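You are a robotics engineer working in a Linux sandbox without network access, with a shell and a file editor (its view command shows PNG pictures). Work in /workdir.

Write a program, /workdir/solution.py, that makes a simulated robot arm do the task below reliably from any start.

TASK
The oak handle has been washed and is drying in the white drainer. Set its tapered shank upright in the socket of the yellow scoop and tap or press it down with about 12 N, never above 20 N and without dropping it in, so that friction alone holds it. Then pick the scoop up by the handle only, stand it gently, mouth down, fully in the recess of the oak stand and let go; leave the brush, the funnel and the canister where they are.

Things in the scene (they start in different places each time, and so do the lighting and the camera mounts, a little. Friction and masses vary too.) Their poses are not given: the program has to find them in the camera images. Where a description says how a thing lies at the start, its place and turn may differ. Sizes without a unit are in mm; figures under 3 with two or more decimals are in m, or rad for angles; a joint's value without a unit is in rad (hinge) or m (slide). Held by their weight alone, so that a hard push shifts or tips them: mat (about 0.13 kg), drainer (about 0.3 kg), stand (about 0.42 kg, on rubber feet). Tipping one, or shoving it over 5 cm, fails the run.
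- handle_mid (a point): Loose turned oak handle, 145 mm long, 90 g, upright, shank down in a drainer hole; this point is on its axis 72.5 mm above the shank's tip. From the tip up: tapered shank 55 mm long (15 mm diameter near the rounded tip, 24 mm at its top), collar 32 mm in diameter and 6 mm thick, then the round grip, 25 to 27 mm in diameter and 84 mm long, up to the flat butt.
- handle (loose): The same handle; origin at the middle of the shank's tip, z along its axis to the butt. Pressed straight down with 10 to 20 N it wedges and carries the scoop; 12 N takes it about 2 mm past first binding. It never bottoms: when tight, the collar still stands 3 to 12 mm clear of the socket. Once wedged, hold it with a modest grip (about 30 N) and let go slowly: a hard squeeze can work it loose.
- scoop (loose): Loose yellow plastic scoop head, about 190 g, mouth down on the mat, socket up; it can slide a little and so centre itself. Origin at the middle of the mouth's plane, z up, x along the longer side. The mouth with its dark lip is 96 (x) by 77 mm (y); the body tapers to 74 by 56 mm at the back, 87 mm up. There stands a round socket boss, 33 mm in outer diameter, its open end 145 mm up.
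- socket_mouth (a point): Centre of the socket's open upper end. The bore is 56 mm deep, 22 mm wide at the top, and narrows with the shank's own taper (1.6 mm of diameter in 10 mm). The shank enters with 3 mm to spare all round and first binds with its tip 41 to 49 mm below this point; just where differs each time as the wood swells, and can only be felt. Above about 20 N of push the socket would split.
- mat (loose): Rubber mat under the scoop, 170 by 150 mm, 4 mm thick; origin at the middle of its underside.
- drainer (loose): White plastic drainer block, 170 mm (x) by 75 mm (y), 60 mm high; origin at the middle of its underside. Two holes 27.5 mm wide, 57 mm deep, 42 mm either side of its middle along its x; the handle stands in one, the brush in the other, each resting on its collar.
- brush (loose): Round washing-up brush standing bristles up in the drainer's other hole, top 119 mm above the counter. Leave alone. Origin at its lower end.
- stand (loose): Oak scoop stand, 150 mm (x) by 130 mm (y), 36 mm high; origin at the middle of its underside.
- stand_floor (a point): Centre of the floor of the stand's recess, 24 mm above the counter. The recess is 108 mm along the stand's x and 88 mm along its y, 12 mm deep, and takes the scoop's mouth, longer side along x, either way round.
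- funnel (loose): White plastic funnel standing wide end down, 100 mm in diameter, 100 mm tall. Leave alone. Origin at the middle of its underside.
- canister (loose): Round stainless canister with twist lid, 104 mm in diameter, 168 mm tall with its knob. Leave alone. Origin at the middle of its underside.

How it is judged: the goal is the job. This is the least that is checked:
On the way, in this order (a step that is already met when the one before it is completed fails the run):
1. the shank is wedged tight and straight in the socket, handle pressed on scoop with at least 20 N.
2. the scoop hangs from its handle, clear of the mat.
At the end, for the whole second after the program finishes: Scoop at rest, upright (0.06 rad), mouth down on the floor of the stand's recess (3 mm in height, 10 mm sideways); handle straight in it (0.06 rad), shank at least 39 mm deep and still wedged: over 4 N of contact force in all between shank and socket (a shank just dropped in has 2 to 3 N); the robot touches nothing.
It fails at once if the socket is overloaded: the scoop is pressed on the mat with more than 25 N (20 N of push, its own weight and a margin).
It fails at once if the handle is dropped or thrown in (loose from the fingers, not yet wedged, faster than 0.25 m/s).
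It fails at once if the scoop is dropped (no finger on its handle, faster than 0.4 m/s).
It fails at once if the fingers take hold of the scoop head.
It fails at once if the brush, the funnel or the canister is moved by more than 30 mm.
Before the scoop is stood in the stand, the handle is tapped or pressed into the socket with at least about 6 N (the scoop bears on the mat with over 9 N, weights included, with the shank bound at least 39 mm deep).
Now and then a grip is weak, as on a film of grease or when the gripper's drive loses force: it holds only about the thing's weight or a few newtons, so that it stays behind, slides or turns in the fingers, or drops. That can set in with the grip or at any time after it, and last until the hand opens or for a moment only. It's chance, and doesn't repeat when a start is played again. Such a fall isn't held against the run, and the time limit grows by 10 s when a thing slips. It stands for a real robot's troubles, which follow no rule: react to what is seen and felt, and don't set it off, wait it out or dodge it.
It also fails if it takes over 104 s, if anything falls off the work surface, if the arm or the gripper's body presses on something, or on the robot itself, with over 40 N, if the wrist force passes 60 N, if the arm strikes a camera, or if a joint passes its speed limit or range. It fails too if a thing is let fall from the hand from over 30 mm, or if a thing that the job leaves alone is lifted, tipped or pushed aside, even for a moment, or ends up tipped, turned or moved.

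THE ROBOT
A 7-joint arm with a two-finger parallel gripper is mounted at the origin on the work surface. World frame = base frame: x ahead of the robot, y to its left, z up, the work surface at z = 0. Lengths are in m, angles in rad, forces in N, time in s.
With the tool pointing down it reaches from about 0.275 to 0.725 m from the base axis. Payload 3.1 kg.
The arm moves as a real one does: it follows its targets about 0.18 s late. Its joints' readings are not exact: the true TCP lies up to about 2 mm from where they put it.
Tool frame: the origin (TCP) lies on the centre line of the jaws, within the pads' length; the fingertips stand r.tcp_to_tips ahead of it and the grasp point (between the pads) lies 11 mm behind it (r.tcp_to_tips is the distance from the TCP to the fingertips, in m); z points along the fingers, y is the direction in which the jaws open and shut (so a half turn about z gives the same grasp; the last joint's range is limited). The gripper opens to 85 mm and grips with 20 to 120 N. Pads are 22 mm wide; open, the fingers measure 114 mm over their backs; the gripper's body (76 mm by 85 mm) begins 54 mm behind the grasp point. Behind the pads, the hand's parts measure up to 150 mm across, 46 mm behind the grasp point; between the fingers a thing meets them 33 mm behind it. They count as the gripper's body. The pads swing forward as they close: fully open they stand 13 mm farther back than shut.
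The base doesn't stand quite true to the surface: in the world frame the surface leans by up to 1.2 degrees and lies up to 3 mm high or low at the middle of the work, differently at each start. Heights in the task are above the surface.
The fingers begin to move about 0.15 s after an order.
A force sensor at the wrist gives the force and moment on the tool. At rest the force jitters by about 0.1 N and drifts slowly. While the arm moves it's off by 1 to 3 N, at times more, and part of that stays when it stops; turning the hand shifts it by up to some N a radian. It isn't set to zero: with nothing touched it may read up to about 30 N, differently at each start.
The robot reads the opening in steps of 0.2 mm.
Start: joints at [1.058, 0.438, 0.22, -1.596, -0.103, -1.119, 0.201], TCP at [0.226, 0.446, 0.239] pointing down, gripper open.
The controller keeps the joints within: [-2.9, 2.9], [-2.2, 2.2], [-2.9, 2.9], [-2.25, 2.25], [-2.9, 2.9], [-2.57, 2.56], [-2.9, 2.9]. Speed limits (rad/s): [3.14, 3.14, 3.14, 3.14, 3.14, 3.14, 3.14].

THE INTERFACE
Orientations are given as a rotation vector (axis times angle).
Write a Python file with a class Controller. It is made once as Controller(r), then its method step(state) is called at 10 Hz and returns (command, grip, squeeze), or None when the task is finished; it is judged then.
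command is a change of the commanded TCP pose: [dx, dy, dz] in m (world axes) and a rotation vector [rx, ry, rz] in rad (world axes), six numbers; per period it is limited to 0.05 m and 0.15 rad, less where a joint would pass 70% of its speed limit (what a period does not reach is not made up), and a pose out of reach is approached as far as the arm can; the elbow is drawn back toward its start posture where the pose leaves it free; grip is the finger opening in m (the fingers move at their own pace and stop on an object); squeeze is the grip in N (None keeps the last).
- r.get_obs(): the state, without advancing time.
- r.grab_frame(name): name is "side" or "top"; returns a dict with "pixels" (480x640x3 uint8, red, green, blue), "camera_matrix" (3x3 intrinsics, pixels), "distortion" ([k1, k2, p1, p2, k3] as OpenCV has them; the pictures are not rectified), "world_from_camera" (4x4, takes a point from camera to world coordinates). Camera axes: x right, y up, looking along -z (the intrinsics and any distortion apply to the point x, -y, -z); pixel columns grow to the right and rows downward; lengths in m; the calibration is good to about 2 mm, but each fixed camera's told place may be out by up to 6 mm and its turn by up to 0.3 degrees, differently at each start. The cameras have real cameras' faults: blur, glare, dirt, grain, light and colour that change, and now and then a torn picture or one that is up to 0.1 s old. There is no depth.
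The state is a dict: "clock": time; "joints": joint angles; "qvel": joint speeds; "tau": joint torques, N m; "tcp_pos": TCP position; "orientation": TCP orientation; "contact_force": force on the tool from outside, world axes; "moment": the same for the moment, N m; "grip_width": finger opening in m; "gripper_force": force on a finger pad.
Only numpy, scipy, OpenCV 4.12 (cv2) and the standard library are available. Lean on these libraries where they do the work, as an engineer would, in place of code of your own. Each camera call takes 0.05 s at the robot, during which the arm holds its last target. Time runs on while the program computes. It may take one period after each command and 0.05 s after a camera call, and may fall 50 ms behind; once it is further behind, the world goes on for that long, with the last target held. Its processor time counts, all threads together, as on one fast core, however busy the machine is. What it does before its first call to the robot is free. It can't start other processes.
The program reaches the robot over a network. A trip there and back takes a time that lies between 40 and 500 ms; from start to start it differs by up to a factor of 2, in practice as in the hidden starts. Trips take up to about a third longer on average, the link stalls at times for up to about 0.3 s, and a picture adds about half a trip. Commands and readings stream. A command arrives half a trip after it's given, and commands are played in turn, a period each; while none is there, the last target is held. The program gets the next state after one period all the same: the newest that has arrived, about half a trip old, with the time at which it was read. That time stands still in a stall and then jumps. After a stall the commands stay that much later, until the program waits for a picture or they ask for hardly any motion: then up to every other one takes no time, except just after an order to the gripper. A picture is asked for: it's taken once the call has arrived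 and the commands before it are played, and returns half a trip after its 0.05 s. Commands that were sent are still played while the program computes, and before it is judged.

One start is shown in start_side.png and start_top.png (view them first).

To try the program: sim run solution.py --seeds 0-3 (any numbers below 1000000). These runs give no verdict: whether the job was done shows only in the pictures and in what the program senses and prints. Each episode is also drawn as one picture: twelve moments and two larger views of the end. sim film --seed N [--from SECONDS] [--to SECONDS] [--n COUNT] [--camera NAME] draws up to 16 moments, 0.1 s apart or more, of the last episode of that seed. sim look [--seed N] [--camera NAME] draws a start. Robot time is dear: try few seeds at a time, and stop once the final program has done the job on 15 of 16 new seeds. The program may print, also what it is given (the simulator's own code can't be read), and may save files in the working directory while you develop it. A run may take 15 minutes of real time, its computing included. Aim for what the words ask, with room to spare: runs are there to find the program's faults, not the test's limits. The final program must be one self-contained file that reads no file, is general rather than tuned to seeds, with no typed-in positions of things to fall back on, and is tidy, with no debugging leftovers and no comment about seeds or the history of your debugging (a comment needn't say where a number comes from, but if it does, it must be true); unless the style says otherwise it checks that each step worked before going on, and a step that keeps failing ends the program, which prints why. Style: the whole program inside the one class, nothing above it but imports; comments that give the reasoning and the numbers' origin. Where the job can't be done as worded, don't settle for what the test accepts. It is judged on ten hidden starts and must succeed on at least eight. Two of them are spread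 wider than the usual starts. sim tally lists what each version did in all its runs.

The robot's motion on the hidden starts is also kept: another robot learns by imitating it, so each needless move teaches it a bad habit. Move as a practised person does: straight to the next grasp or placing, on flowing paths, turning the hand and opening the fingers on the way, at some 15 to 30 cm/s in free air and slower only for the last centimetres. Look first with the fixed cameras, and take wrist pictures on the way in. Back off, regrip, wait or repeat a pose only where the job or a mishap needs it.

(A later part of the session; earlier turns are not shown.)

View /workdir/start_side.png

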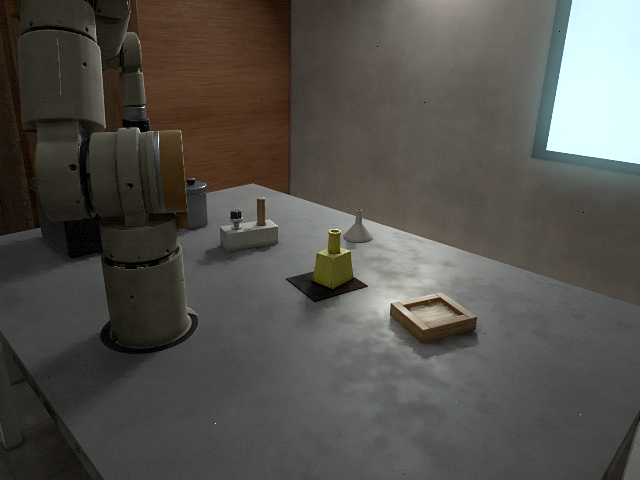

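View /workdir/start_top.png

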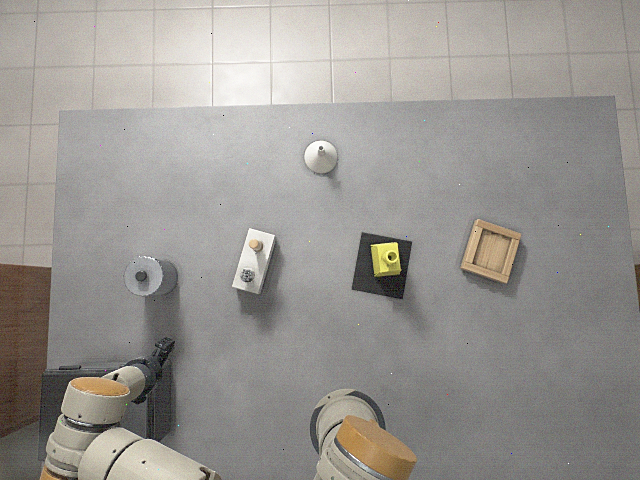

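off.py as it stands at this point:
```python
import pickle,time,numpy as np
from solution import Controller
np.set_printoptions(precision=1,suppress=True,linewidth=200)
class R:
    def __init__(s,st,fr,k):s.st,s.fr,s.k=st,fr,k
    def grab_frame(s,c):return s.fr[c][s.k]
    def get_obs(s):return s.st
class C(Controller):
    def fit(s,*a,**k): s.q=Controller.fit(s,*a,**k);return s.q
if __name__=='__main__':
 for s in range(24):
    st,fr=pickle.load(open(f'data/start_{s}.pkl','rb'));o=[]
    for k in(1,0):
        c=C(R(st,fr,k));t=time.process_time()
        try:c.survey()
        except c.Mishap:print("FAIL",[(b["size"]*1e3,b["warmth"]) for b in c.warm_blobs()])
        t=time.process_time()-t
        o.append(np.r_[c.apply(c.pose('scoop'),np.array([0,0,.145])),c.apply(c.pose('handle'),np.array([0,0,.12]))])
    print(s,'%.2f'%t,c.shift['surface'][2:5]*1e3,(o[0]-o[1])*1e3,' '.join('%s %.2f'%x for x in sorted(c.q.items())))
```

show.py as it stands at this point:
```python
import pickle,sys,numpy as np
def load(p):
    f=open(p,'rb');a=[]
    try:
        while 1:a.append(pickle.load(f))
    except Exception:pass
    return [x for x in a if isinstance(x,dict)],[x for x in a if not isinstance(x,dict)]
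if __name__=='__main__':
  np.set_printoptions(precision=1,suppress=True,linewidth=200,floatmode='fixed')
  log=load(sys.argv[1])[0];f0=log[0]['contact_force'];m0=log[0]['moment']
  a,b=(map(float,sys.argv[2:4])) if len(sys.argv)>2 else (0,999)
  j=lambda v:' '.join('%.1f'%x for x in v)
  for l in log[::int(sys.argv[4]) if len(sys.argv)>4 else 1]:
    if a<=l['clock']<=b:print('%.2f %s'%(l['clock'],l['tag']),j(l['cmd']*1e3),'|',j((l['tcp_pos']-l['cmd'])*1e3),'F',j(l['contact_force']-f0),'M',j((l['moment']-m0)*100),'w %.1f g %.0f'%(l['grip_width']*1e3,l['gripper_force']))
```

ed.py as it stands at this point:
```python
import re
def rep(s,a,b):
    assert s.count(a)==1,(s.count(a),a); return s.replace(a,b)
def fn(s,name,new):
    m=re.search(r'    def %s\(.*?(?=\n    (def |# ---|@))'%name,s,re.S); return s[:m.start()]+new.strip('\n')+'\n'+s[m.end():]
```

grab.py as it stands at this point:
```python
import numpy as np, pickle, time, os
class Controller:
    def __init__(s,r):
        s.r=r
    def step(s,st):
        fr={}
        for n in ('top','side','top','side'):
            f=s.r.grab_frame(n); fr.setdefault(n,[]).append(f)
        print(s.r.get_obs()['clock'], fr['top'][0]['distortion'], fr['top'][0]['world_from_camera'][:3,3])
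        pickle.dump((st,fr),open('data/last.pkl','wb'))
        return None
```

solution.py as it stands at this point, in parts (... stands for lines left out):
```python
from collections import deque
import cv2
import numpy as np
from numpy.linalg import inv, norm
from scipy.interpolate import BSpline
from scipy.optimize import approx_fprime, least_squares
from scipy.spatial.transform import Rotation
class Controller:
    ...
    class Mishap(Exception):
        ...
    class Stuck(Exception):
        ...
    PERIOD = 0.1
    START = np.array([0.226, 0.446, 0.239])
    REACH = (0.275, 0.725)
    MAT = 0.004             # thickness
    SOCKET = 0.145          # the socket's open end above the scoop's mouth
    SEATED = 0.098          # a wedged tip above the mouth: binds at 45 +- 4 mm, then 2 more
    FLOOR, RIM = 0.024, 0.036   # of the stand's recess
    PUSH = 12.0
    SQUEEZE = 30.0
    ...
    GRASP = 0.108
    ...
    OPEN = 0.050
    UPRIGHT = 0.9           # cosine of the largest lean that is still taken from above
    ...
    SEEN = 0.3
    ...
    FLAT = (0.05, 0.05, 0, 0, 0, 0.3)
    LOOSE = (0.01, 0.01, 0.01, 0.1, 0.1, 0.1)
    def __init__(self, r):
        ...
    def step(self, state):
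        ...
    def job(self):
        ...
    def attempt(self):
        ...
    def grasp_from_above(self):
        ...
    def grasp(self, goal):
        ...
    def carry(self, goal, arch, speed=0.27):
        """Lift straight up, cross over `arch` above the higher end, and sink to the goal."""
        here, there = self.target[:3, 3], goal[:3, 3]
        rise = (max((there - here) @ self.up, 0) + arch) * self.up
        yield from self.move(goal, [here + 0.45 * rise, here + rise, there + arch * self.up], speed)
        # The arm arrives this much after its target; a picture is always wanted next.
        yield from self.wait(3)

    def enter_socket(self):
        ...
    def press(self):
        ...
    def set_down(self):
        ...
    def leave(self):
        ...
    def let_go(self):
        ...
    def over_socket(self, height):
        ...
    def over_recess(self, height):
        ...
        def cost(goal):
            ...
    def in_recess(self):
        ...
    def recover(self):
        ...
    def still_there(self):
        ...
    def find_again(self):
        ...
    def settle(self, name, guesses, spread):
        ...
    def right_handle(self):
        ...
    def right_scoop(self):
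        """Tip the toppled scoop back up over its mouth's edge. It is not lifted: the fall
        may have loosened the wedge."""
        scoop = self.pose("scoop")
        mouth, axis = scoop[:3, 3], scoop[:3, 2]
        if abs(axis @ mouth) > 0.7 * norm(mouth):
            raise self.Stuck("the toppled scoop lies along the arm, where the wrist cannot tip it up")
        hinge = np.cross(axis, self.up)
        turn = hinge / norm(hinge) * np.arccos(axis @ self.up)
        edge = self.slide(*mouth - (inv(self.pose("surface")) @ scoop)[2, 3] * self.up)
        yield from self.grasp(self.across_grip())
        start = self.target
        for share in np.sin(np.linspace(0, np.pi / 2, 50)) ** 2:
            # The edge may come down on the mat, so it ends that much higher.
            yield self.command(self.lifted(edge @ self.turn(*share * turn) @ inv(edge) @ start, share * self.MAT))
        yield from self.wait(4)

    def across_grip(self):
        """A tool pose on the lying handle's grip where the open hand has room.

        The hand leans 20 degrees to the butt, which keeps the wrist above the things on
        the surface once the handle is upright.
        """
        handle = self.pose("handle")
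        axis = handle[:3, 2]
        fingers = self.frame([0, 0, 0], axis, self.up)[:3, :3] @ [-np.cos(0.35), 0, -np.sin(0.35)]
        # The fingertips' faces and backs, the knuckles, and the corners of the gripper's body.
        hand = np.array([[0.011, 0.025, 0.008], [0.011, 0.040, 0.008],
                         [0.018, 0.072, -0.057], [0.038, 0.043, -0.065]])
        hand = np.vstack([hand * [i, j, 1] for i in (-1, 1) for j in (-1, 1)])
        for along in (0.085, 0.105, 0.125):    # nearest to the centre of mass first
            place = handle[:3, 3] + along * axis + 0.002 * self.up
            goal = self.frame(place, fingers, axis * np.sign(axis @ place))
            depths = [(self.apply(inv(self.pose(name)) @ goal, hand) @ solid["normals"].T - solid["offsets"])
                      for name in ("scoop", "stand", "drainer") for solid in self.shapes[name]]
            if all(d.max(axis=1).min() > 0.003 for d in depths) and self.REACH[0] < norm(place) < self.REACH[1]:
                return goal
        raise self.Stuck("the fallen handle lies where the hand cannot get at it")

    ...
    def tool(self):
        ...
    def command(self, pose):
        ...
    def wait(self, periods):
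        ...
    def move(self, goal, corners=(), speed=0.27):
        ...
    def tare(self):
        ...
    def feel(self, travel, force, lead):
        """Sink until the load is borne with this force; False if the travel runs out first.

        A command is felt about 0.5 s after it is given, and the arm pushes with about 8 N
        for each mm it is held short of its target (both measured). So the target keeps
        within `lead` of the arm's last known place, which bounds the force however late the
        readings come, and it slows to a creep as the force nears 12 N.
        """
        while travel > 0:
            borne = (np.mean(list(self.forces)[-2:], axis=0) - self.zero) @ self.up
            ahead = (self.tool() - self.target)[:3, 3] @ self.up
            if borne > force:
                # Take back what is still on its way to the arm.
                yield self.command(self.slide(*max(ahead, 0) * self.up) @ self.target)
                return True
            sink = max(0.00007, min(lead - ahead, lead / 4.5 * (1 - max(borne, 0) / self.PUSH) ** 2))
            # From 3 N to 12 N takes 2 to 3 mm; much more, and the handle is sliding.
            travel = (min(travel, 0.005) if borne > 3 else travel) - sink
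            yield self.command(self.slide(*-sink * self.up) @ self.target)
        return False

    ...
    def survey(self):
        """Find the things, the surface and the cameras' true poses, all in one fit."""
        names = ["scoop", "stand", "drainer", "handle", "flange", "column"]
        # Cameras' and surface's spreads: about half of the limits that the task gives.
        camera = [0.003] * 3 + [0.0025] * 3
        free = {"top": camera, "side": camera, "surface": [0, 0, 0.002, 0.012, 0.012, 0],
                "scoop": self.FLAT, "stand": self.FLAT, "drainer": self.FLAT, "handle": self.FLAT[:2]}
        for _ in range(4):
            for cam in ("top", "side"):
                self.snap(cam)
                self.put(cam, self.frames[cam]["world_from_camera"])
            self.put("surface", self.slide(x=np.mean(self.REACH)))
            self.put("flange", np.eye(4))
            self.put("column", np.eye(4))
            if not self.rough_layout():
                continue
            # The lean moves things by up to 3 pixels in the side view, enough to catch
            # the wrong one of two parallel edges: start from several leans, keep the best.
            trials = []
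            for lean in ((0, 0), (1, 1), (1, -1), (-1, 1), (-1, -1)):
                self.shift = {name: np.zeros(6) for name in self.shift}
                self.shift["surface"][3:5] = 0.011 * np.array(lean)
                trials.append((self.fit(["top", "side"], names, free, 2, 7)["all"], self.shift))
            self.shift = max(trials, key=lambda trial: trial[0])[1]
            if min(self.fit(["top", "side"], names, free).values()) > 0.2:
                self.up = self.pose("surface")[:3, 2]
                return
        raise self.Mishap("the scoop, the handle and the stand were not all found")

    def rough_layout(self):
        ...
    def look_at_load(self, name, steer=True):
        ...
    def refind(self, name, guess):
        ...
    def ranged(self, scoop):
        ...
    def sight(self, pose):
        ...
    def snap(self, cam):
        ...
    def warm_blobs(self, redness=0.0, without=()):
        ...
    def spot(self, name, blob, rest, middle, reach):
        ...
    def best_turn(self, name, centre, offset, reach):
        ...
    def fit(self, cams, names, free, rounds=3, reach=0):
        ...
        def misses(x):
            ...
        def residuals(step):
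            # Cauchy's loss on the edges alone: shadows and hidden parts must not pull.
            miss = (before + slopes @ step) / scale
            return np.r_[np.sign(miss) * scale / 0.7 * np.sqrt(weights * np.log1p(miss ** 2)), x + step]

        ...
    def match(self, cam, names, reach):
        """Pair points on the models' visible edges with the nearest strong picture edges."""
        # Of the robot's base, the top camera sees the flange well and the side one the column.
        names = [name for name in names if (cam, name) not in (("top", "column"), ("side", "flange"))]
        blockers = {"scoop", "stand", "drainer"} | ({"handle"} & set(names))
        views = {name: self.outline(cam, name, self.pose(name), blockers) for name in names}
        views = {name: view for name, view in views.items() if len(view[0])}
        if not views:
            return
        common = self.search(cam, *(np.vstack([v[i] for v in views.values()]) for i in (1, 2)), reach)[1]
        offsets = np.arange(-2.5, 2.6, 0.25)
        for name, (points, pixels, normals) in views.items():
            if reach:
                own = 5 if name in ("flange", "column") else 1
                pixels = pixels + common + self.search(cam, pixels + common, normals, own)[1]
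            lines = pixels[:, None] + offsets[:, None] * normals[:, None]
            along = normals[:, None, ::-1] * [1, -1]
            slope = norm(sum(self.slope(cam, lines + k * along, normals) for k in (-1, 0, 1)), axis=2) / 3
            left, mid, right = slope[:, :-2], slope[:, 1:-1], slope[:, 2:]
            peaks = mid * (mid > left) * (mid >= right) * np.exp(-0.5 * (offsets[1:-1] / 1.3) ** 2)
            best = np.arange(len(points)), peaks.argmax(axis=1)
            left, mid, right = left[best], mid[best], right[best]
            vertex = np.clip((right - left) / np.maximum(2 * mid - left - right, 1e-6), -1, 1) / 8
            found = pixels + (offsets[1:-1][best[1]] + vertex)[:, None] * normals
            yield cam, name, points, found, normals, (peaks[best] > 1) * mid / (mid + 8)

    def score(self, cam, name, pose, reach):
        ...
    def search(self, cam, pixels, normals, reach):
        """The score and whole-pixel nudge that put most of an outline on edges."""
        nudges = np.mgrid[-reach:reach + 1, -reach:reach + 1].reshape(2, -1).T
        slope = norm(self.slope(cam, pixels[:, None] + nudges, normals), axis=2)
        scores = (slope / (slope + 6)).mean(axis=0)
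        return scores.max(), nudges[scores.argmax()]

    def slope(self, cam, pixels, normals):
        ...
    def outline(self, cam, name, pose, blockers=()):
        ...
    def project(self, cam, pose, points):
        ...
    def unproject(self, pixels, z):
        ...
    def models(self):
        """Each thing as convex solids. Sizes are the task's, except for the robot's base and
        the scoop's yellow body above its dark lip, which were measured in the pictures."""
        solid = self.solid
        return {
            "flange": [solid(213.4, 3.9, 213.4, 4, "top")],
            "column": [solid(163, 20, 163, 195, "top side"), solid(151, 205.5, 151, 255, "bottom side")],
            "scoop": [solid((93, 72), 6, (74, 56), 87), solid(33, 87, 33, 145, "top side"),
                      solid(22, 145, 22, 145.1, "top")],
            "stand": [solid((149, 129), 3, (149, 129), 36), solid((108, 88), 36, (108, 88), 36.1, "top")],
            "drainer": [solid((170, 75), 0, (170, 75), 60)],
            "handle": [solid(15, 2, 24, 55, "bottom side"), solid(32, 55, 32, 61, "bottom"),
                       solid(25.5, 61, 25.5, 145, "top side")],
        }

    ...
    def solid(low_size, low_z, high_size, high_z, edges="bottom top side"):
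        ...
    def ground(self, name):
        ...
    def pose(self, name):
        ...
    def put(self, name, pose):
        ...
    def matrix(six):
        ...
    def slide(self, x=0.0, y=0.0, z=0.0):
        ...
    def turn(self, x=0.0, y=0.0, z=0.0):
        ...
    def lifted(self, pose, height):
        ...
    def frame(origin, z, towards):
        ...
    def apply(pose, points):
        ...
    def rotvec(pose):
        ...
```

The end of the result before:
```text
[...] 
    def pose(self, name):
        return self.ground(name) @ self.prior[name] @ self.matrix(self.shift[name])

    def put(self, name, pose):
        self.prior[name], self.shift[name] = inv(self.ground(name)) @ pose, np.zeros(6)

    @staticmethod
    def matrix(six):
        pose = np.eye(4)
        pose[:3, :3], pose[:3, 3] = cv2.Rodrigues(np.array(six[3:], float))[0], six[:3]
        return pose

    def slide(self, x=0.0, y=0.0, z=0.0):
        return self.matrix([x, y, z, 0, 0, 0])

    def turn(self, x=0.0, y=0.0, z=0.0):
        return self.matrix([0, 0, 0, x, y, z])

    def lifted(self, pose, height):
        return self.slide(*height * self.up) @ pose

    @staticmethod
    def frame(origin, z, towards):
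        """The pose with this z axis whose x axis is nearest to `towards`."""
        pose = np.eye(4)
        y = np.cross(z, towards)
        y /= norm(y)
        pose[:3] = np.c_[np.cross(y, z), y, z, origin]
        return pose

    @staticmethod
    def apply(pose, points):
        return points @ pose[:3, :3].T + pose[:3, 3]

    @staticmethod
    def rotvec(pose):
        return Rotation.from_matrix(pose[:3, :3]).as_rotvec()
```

```bash
cd /workdir; cat > off3.py <<'E'
from off import *
from show import load
import os,cv2
for s in range(24):
    if not os.path.exists(f'data/r{s}.pkl'):continue
    st,fr=pickle.load(open(f'data/start_{s}.pkl','rb'));P=load(f'data/r{s}.pkl')[1];o=[];q=[]
    for f in(fr,{p[1]:[p[2]] for p in P[:2]}):
        c=C(R(st,f,0));c.survey();q.append(c.q['all'])
        o.append(np.r_[c.apply(c.pose('scoop'),np.array([0,0,.145])),c.apply(c.pose('handle'),np.array([0,0,.12])),c.pose('stand')[:3,3],c.shift['surface'][3:5]])
    print(s,'%.2f %.2f'%tuple(q),(o[1]-o[0])*1e3)
    if s==18:cv2.imwrite('pics/z.png',cv2.resize(np.vstack([np.hstack([fr[k][0]['pixels'][150:380,80:520],f[k][0]['pixels'][150:380,80:520]]) for k in fr])[...,::-1],None,fx=2,fy=2))
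E
OMP_NUM_THREADS=1 python3 off3.py
```

View /workdir/pics/z.png

```text
1 0.59 0.59 [ 0.  0.  0.  0. -0.  0.  0.  0.  0.  0. -0.]
2 0.59 0.60 [-0.   0.   0.  -0.  -0.  -0.  -0.  -0.   0.   0.1 -0. ]
3 0.57 0.57 [-0.1 -0.   0.  -0.2 -0.   0.  -0.1  0.   0.   0.1 -0.1]
4 0.57 0.57 [-0.2  0.1  0.1 -0.2  0.2  0.1 -0.1 -0.   0.1  0.1 -0.4]
5 0.52 0.51 [ 0.  -0.   0.   0.  -0.   0.  -0.  -0.1  0.  -0.   0.1]
6 0.55 0.58 [ 0.1 -0.1 -0.   0.2 -0.1  0.   0.1 -0.1  0.1  0.1  0.6]
7 0.56 0.60 [-0.2  0.   0.3 -0.1 -0.2  0.4 -0.1  0.1  0.2  0.5  0.1]
8 0.52 0.53 [-0.1  0.1  0.   0.   0.1 -0.  -0.1  0.2  0.   0.2  0.2]
9 0.55 0.55 [-0.   0.   0.   0.1 -0.1 -0.   0.  -0.  -0.  -0.  -0.2]
11 0.50 0.53 [-0.   0.7 -0.2  0.   0.2 -0.2 -0.4  0.1  0.9  1.9  2.1]
12 0.56 0.56 [-0.   0.   0.  -0.   0.1  0.  -0.   0.   0.  -0.   0. ]
13 0.56 0.57 [-0.  -0.   0.1 -0.  -0.   0.  -0.1 -0.   0.1 -0.  -0. ]
14 0.54 0.55 [ 0.   0.   0.  -0.   0.   0.  -0.   0.   0.   0.1  0. ]
15 0.57 0.58 [-0.1 -0.  -0.  -0.   0.1 -0.1 -0.  -0.   0.   0.1 -0.3]
16 0.56 0.56 [ 0.   0.   0.  -0.   0.   0.1  0.   0.  -0.   0.1 -0.1]
17 0.52 0.53 [-0.1 -0.2  0.   0.1 -0.1 -0.1  0.   0.   0.1  0.2  0.2]
18 0.55 0.49 [-0.1  0.2 -0.7  0.2  0.5 -1.5 -0.2 -0.   0.1 -2.8 -2.3]
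19 0.61 0.60 [ 0.   0.  -0.1  0.1  0.1 -0.1  0.1  0.  -0.1 -0.1 -0. ]
23 0.57 0.57 [-0.1  0.1 -0.  -0.   0.1 -0.1 -0.1  0.  -0.   0.1 -0.1]
```

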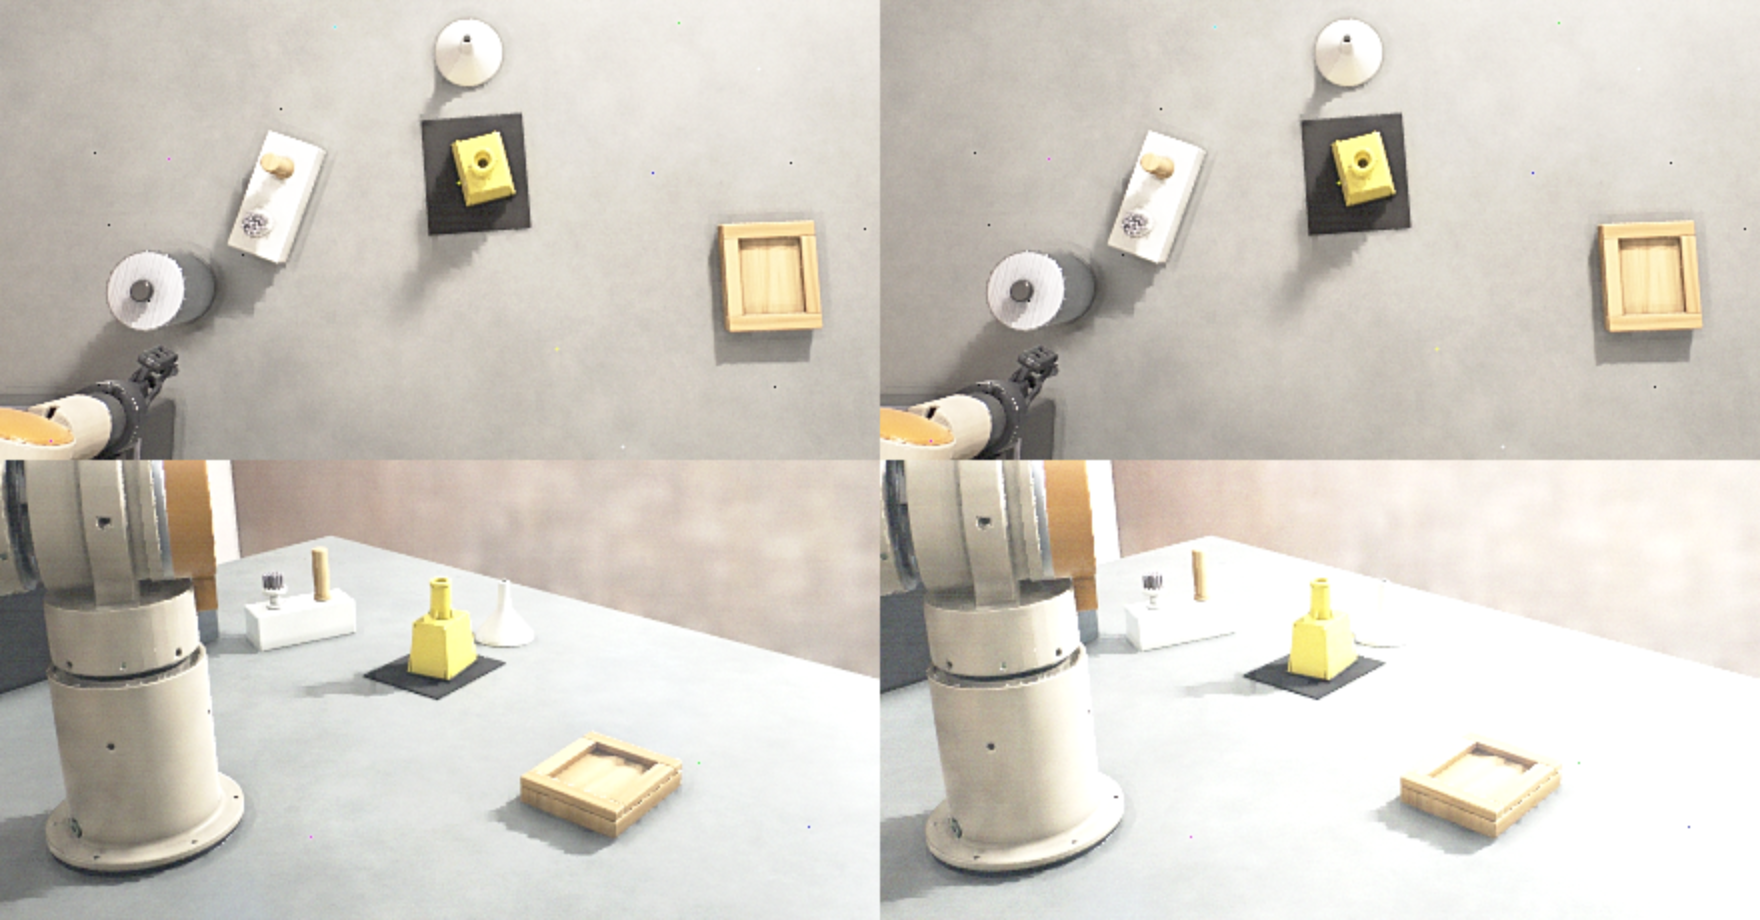

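```bash
cd /workdir; python3 - <<'E'
from ed import *
s=open('solution.py').read()
s=rep(s,'''            # The edge may come down on the mat, so it ends that much higher.
            yield self.command(self.lifted(edge @ self.turn(*share * turn) @ inv(edge) @ start, share * self.MAT))''','''            tipped = edge @ self.turn(*share * turn) @ inv(edge) @ start
            # The mouth may come down on the mat, so it ends that much higher.
            yield self.command(self.lifted(tipped, share * self.MAT))''')
s=rep(s,'''            if all(d.max(axis=1).min() > 0.003 for d in depths) and self.REACH[0] < norm(place) < self.REACH[1]:''','''            clear = all(gap.max(axis=1).min() > 0.003 for gap in gaps)
            if clear and self.REACH[0] < norm(place) < self.REACH[1]:''')
s=rep(s,"depths = [(self","gaps = [(self").replace('''                      for name in ("scoop", "stand", "drainer") for solid''','''                    for name in ("scoop", "stand", "drainer") for solid''')
s=rep(s,"self.slide(*max(ahead, 0) * self.up) @ self.target","self.lifted(self.target, max(ahead, 0))")
s=rep(s,"self.slide(*-sink * self.up) @ self.target","self.lifted(self.target, -sink)")
s=rep(s,'''Sizes are the task's, except for the robot's base and
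        the scoop's yellow body above its dark lip, which were measured in the pictures."""''','''Sizes are the task's, less a little for rounded edges;
        the robot's base and the scoop's body above its dark lip were measured in pictures."""''')
s=rep(s,"# Cauchy's loss on the edges alone: shadows and hidden parts must not pull.","# An edge is trusted to 0.7 pixel. Cauchy's loss, on the edges but not on the\n            # spreads, keeps shadows and hidden parts from pulling.")
s=rep(s,'''            vertex = np.clip''','''            # A parabola through the peak and its neighbours places it between the samples.
            vertex = np.clip''')
s=rep(s,'''        scores = (slope / (slope + 6))''','''        # Saturating, so that a whole faint outline beats a part of a strong one.
        scores = (slope / (slope + 6))''')
s=rep(s,'''            if min(self.fit(["top", "side"], names, free).values()) > 0.2:''','''            # About half the usual match, since a thing may be hidden from one camera.
            if min(self.fit(["top", "side"], names, free).values()) > 0.2:''')
s=rep(s,"# The arm arrives this much after its target; a picture is always wanted next.","# A picture is wanted next: let the lagging arm arrive.")
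open('solution.py','w').write(s)
E
sim run solution.py --seeds 100-107
```

```text
seed 100: ran (26.61 s, 0.86 s of it while the program computed)
  peaks (forces smoothed over 0.04 s; joint_speed as a share of its limit): {'wrist_N': 12.77, 'joint_speed': 0.22}
  printed:
    Done: the scoop stands in the recess with its handle wedged in.
seed 101: ran (28.07 s, 0.81 s of it while the program computed)
  peaks (forces smoothed over 0.04 s; joint_speed as a share of its limit): {'wrist_N': 13.06, 'joint_speed': 0.23}
  printed:
    Done: the scoop stands in the recess with its handle wedged in.
seed 102: ran (25.69 s, 0.8 s of it while the program computed)
  peaks (forces smoothed over 0.04 s; joint_speed as a share of its limit): {'wrist_N': 12.22, 'joint_speed': 0.22}
  printed:
    Done: the scoop stands in the recess with its handle wedged in.
seed 103: ran (26.64 s, 0.81 s of it while the program computed)
  peaks (forces smoothed over 0.04 s; joint_speed as a share of its limit): {'wrist_N': 13.1, 'joint_speed': 0.22}
  printed:
    Done: the scoop stands in the recess with its handle wedged in.
seed 104: ran (78.55 s, 1.31 s of it while the program computed)
  peaks (forces smoothed over 0.04 s; joint_speed as a share of its limit): {'wrist_N': 34.61, 'joint_speed': 0.34}
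  printed:
    At 21.6 s the scoop is not seen standing in the recess; trying again.
    The scoop touched down too high; lifting it to look again.
    At 34.2 s the scoop is not seen standing in the recess; trying again.
    The scoop touched down too high; lifting it to look again.
    At 50.0 s the scoop is not seen standing in the recess; trying again.
    The scoop touched down too high; lifting it to look again.
    The scoop touched down too high; lifting it to look again.
    Giving up: the scoop is not seen standing in the recess.
seed 105: ran (28.2 s, 0.78 s of it while the program computed)
  peaks (forces smoothed over 0.04 s; joint_speed as a share of its limit): {'wrist_N': 13.43, 'joint_speed': 0.27}
  printed:
    Done: the scoop stands in the recess with its handle wedged in.
seed 106: ran (25.89 s, 0.72 s of it while the program computed)
  peaks (forces smoothed over 0.04 s; joint_speed as a share of its limit): {'wrist_N': 14.43, 'joint_speed': 0.2}
  printed:
    Done: the scoop stands in the recess with its handle wedged in.
seed 107: ran (27.7 s, 0.7 s of it while the program computed)
  peaks (forces smoothed over 0.04 s; joint_speed as a share of its limit): {'wrist_N': 12.53, 'joint_speed': 0.22}
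  printed:
    Done: the scoop stands in the recess with its handle wedged in.
seed 100 drawn, picture: /workdir/pics/film_61_100.png
seed 101 drawn, picture: /workdir/pics/film_61_101.png
seed 102 drawn, picture: /workdir/pics/film_61_102.png
seed 103 drawn, picture: /workdir/pics/film_61_103.png
seed 104 drawn, picture: /workdir/pics/film_61_104.png
seed 105 drawn, picture: /workdir/pics/film_61_105.png
seed 106 drawn, picture: /workdir/pics/film_61_106.png
seed 107 drawn, picture: /workdir/pics/film_61_107.png
8 run
```

View /workdir/pics/film_61_104.png

```bash
cd /workdir; sim run grab.py --seeds 104 >/dev/null; mv data/last.pkl data/start_104.pkl; cat > ov2.py <<'E'
from off import *
import cv2,sys
st,fr=pickle.load(open(f'data/start_{sys.argv[1]}.pkl','rb'));c=C(R(st,fr,0));c.survey();print(c.q,c.shift['surface']*1e3,c.shift['top']*1e3,c.shift['side']*1e3,[(b['size']*1e3,b['warmth']) for b in c.warm_blobs()])
rows=[]
for cam in('top','side'):
    row=[]
    for n in('scoop','stand','drainer'):
        m=c.outline(cam,n,c.pose(n),[n])[1];o=m.mean(0)-50;z=5
        im=cv2.warpAffine(fr[cam][0]['pixels'][...,::-1],np.array([[z,0,-o[0]*z],[0,z,-o[1]*z]]),(500,500),flags=cv2.INTER_CUBIC)
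        for a in m:cv2.circle(im,tuple(np.round((a-o)*z).astype(int).tolist()),1,(255,0,0),-1)
        row.append(im)
    rows.append(np.hstack(row))
cv2.imwrite('pics/ov.png',np.vstack(rows))
E
python3 ov2.py 104
```

View /workdir/pics/ov.png

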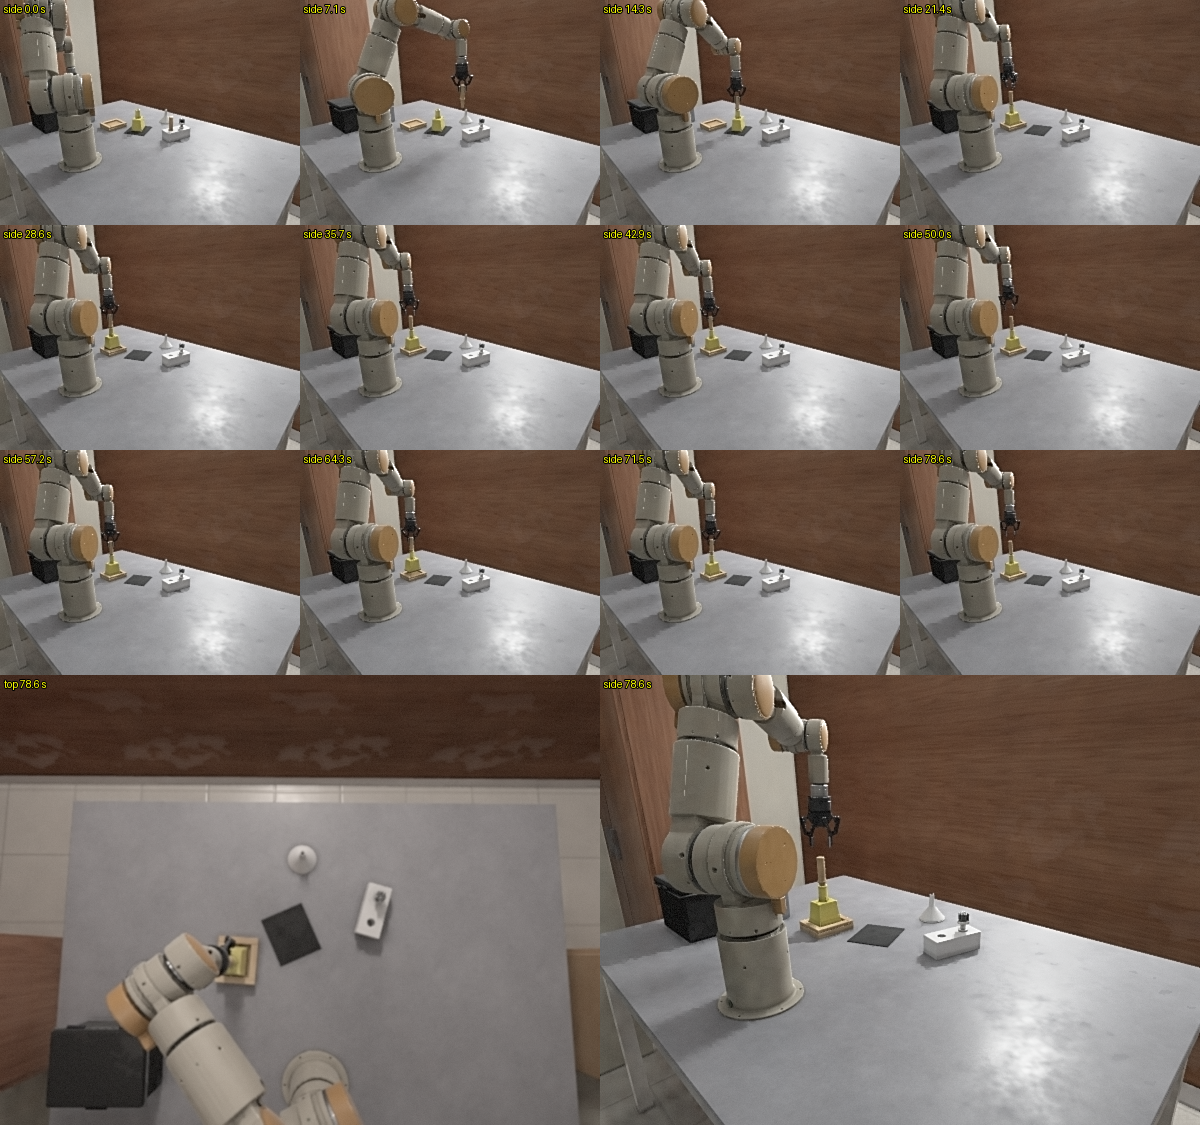

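```text
{'all': np.float64(0.4996812208558843), np.str_('drainer'): np.float64(0.41153462826632814), np.str_('scoop'): np.float64(0.49500298525262765), np.str_('flange'): np.float64(0.663268203366175), np.str_('column'): np.float64(0.5542884497460635), np.str_('handle'): np.float64(0.4382215503235726), np.str_('stand'): np.float64(0.5442478329547373)} [ 0.   0.  -2.5  7.4 13.2  0. ] [ 0.7  2.  -0.8  2.  -1.3 -1.7] [ 4.   0.8 -0.2  2.4 -1.   1.1] [(array([25.1, 39.2]), np.float64(45.763043212890615)), (array([66.1, 84.6]), np.float64(92.06352233886719)), (array([129.6, 149.1]), np.float64(45.529493713378905))]
```

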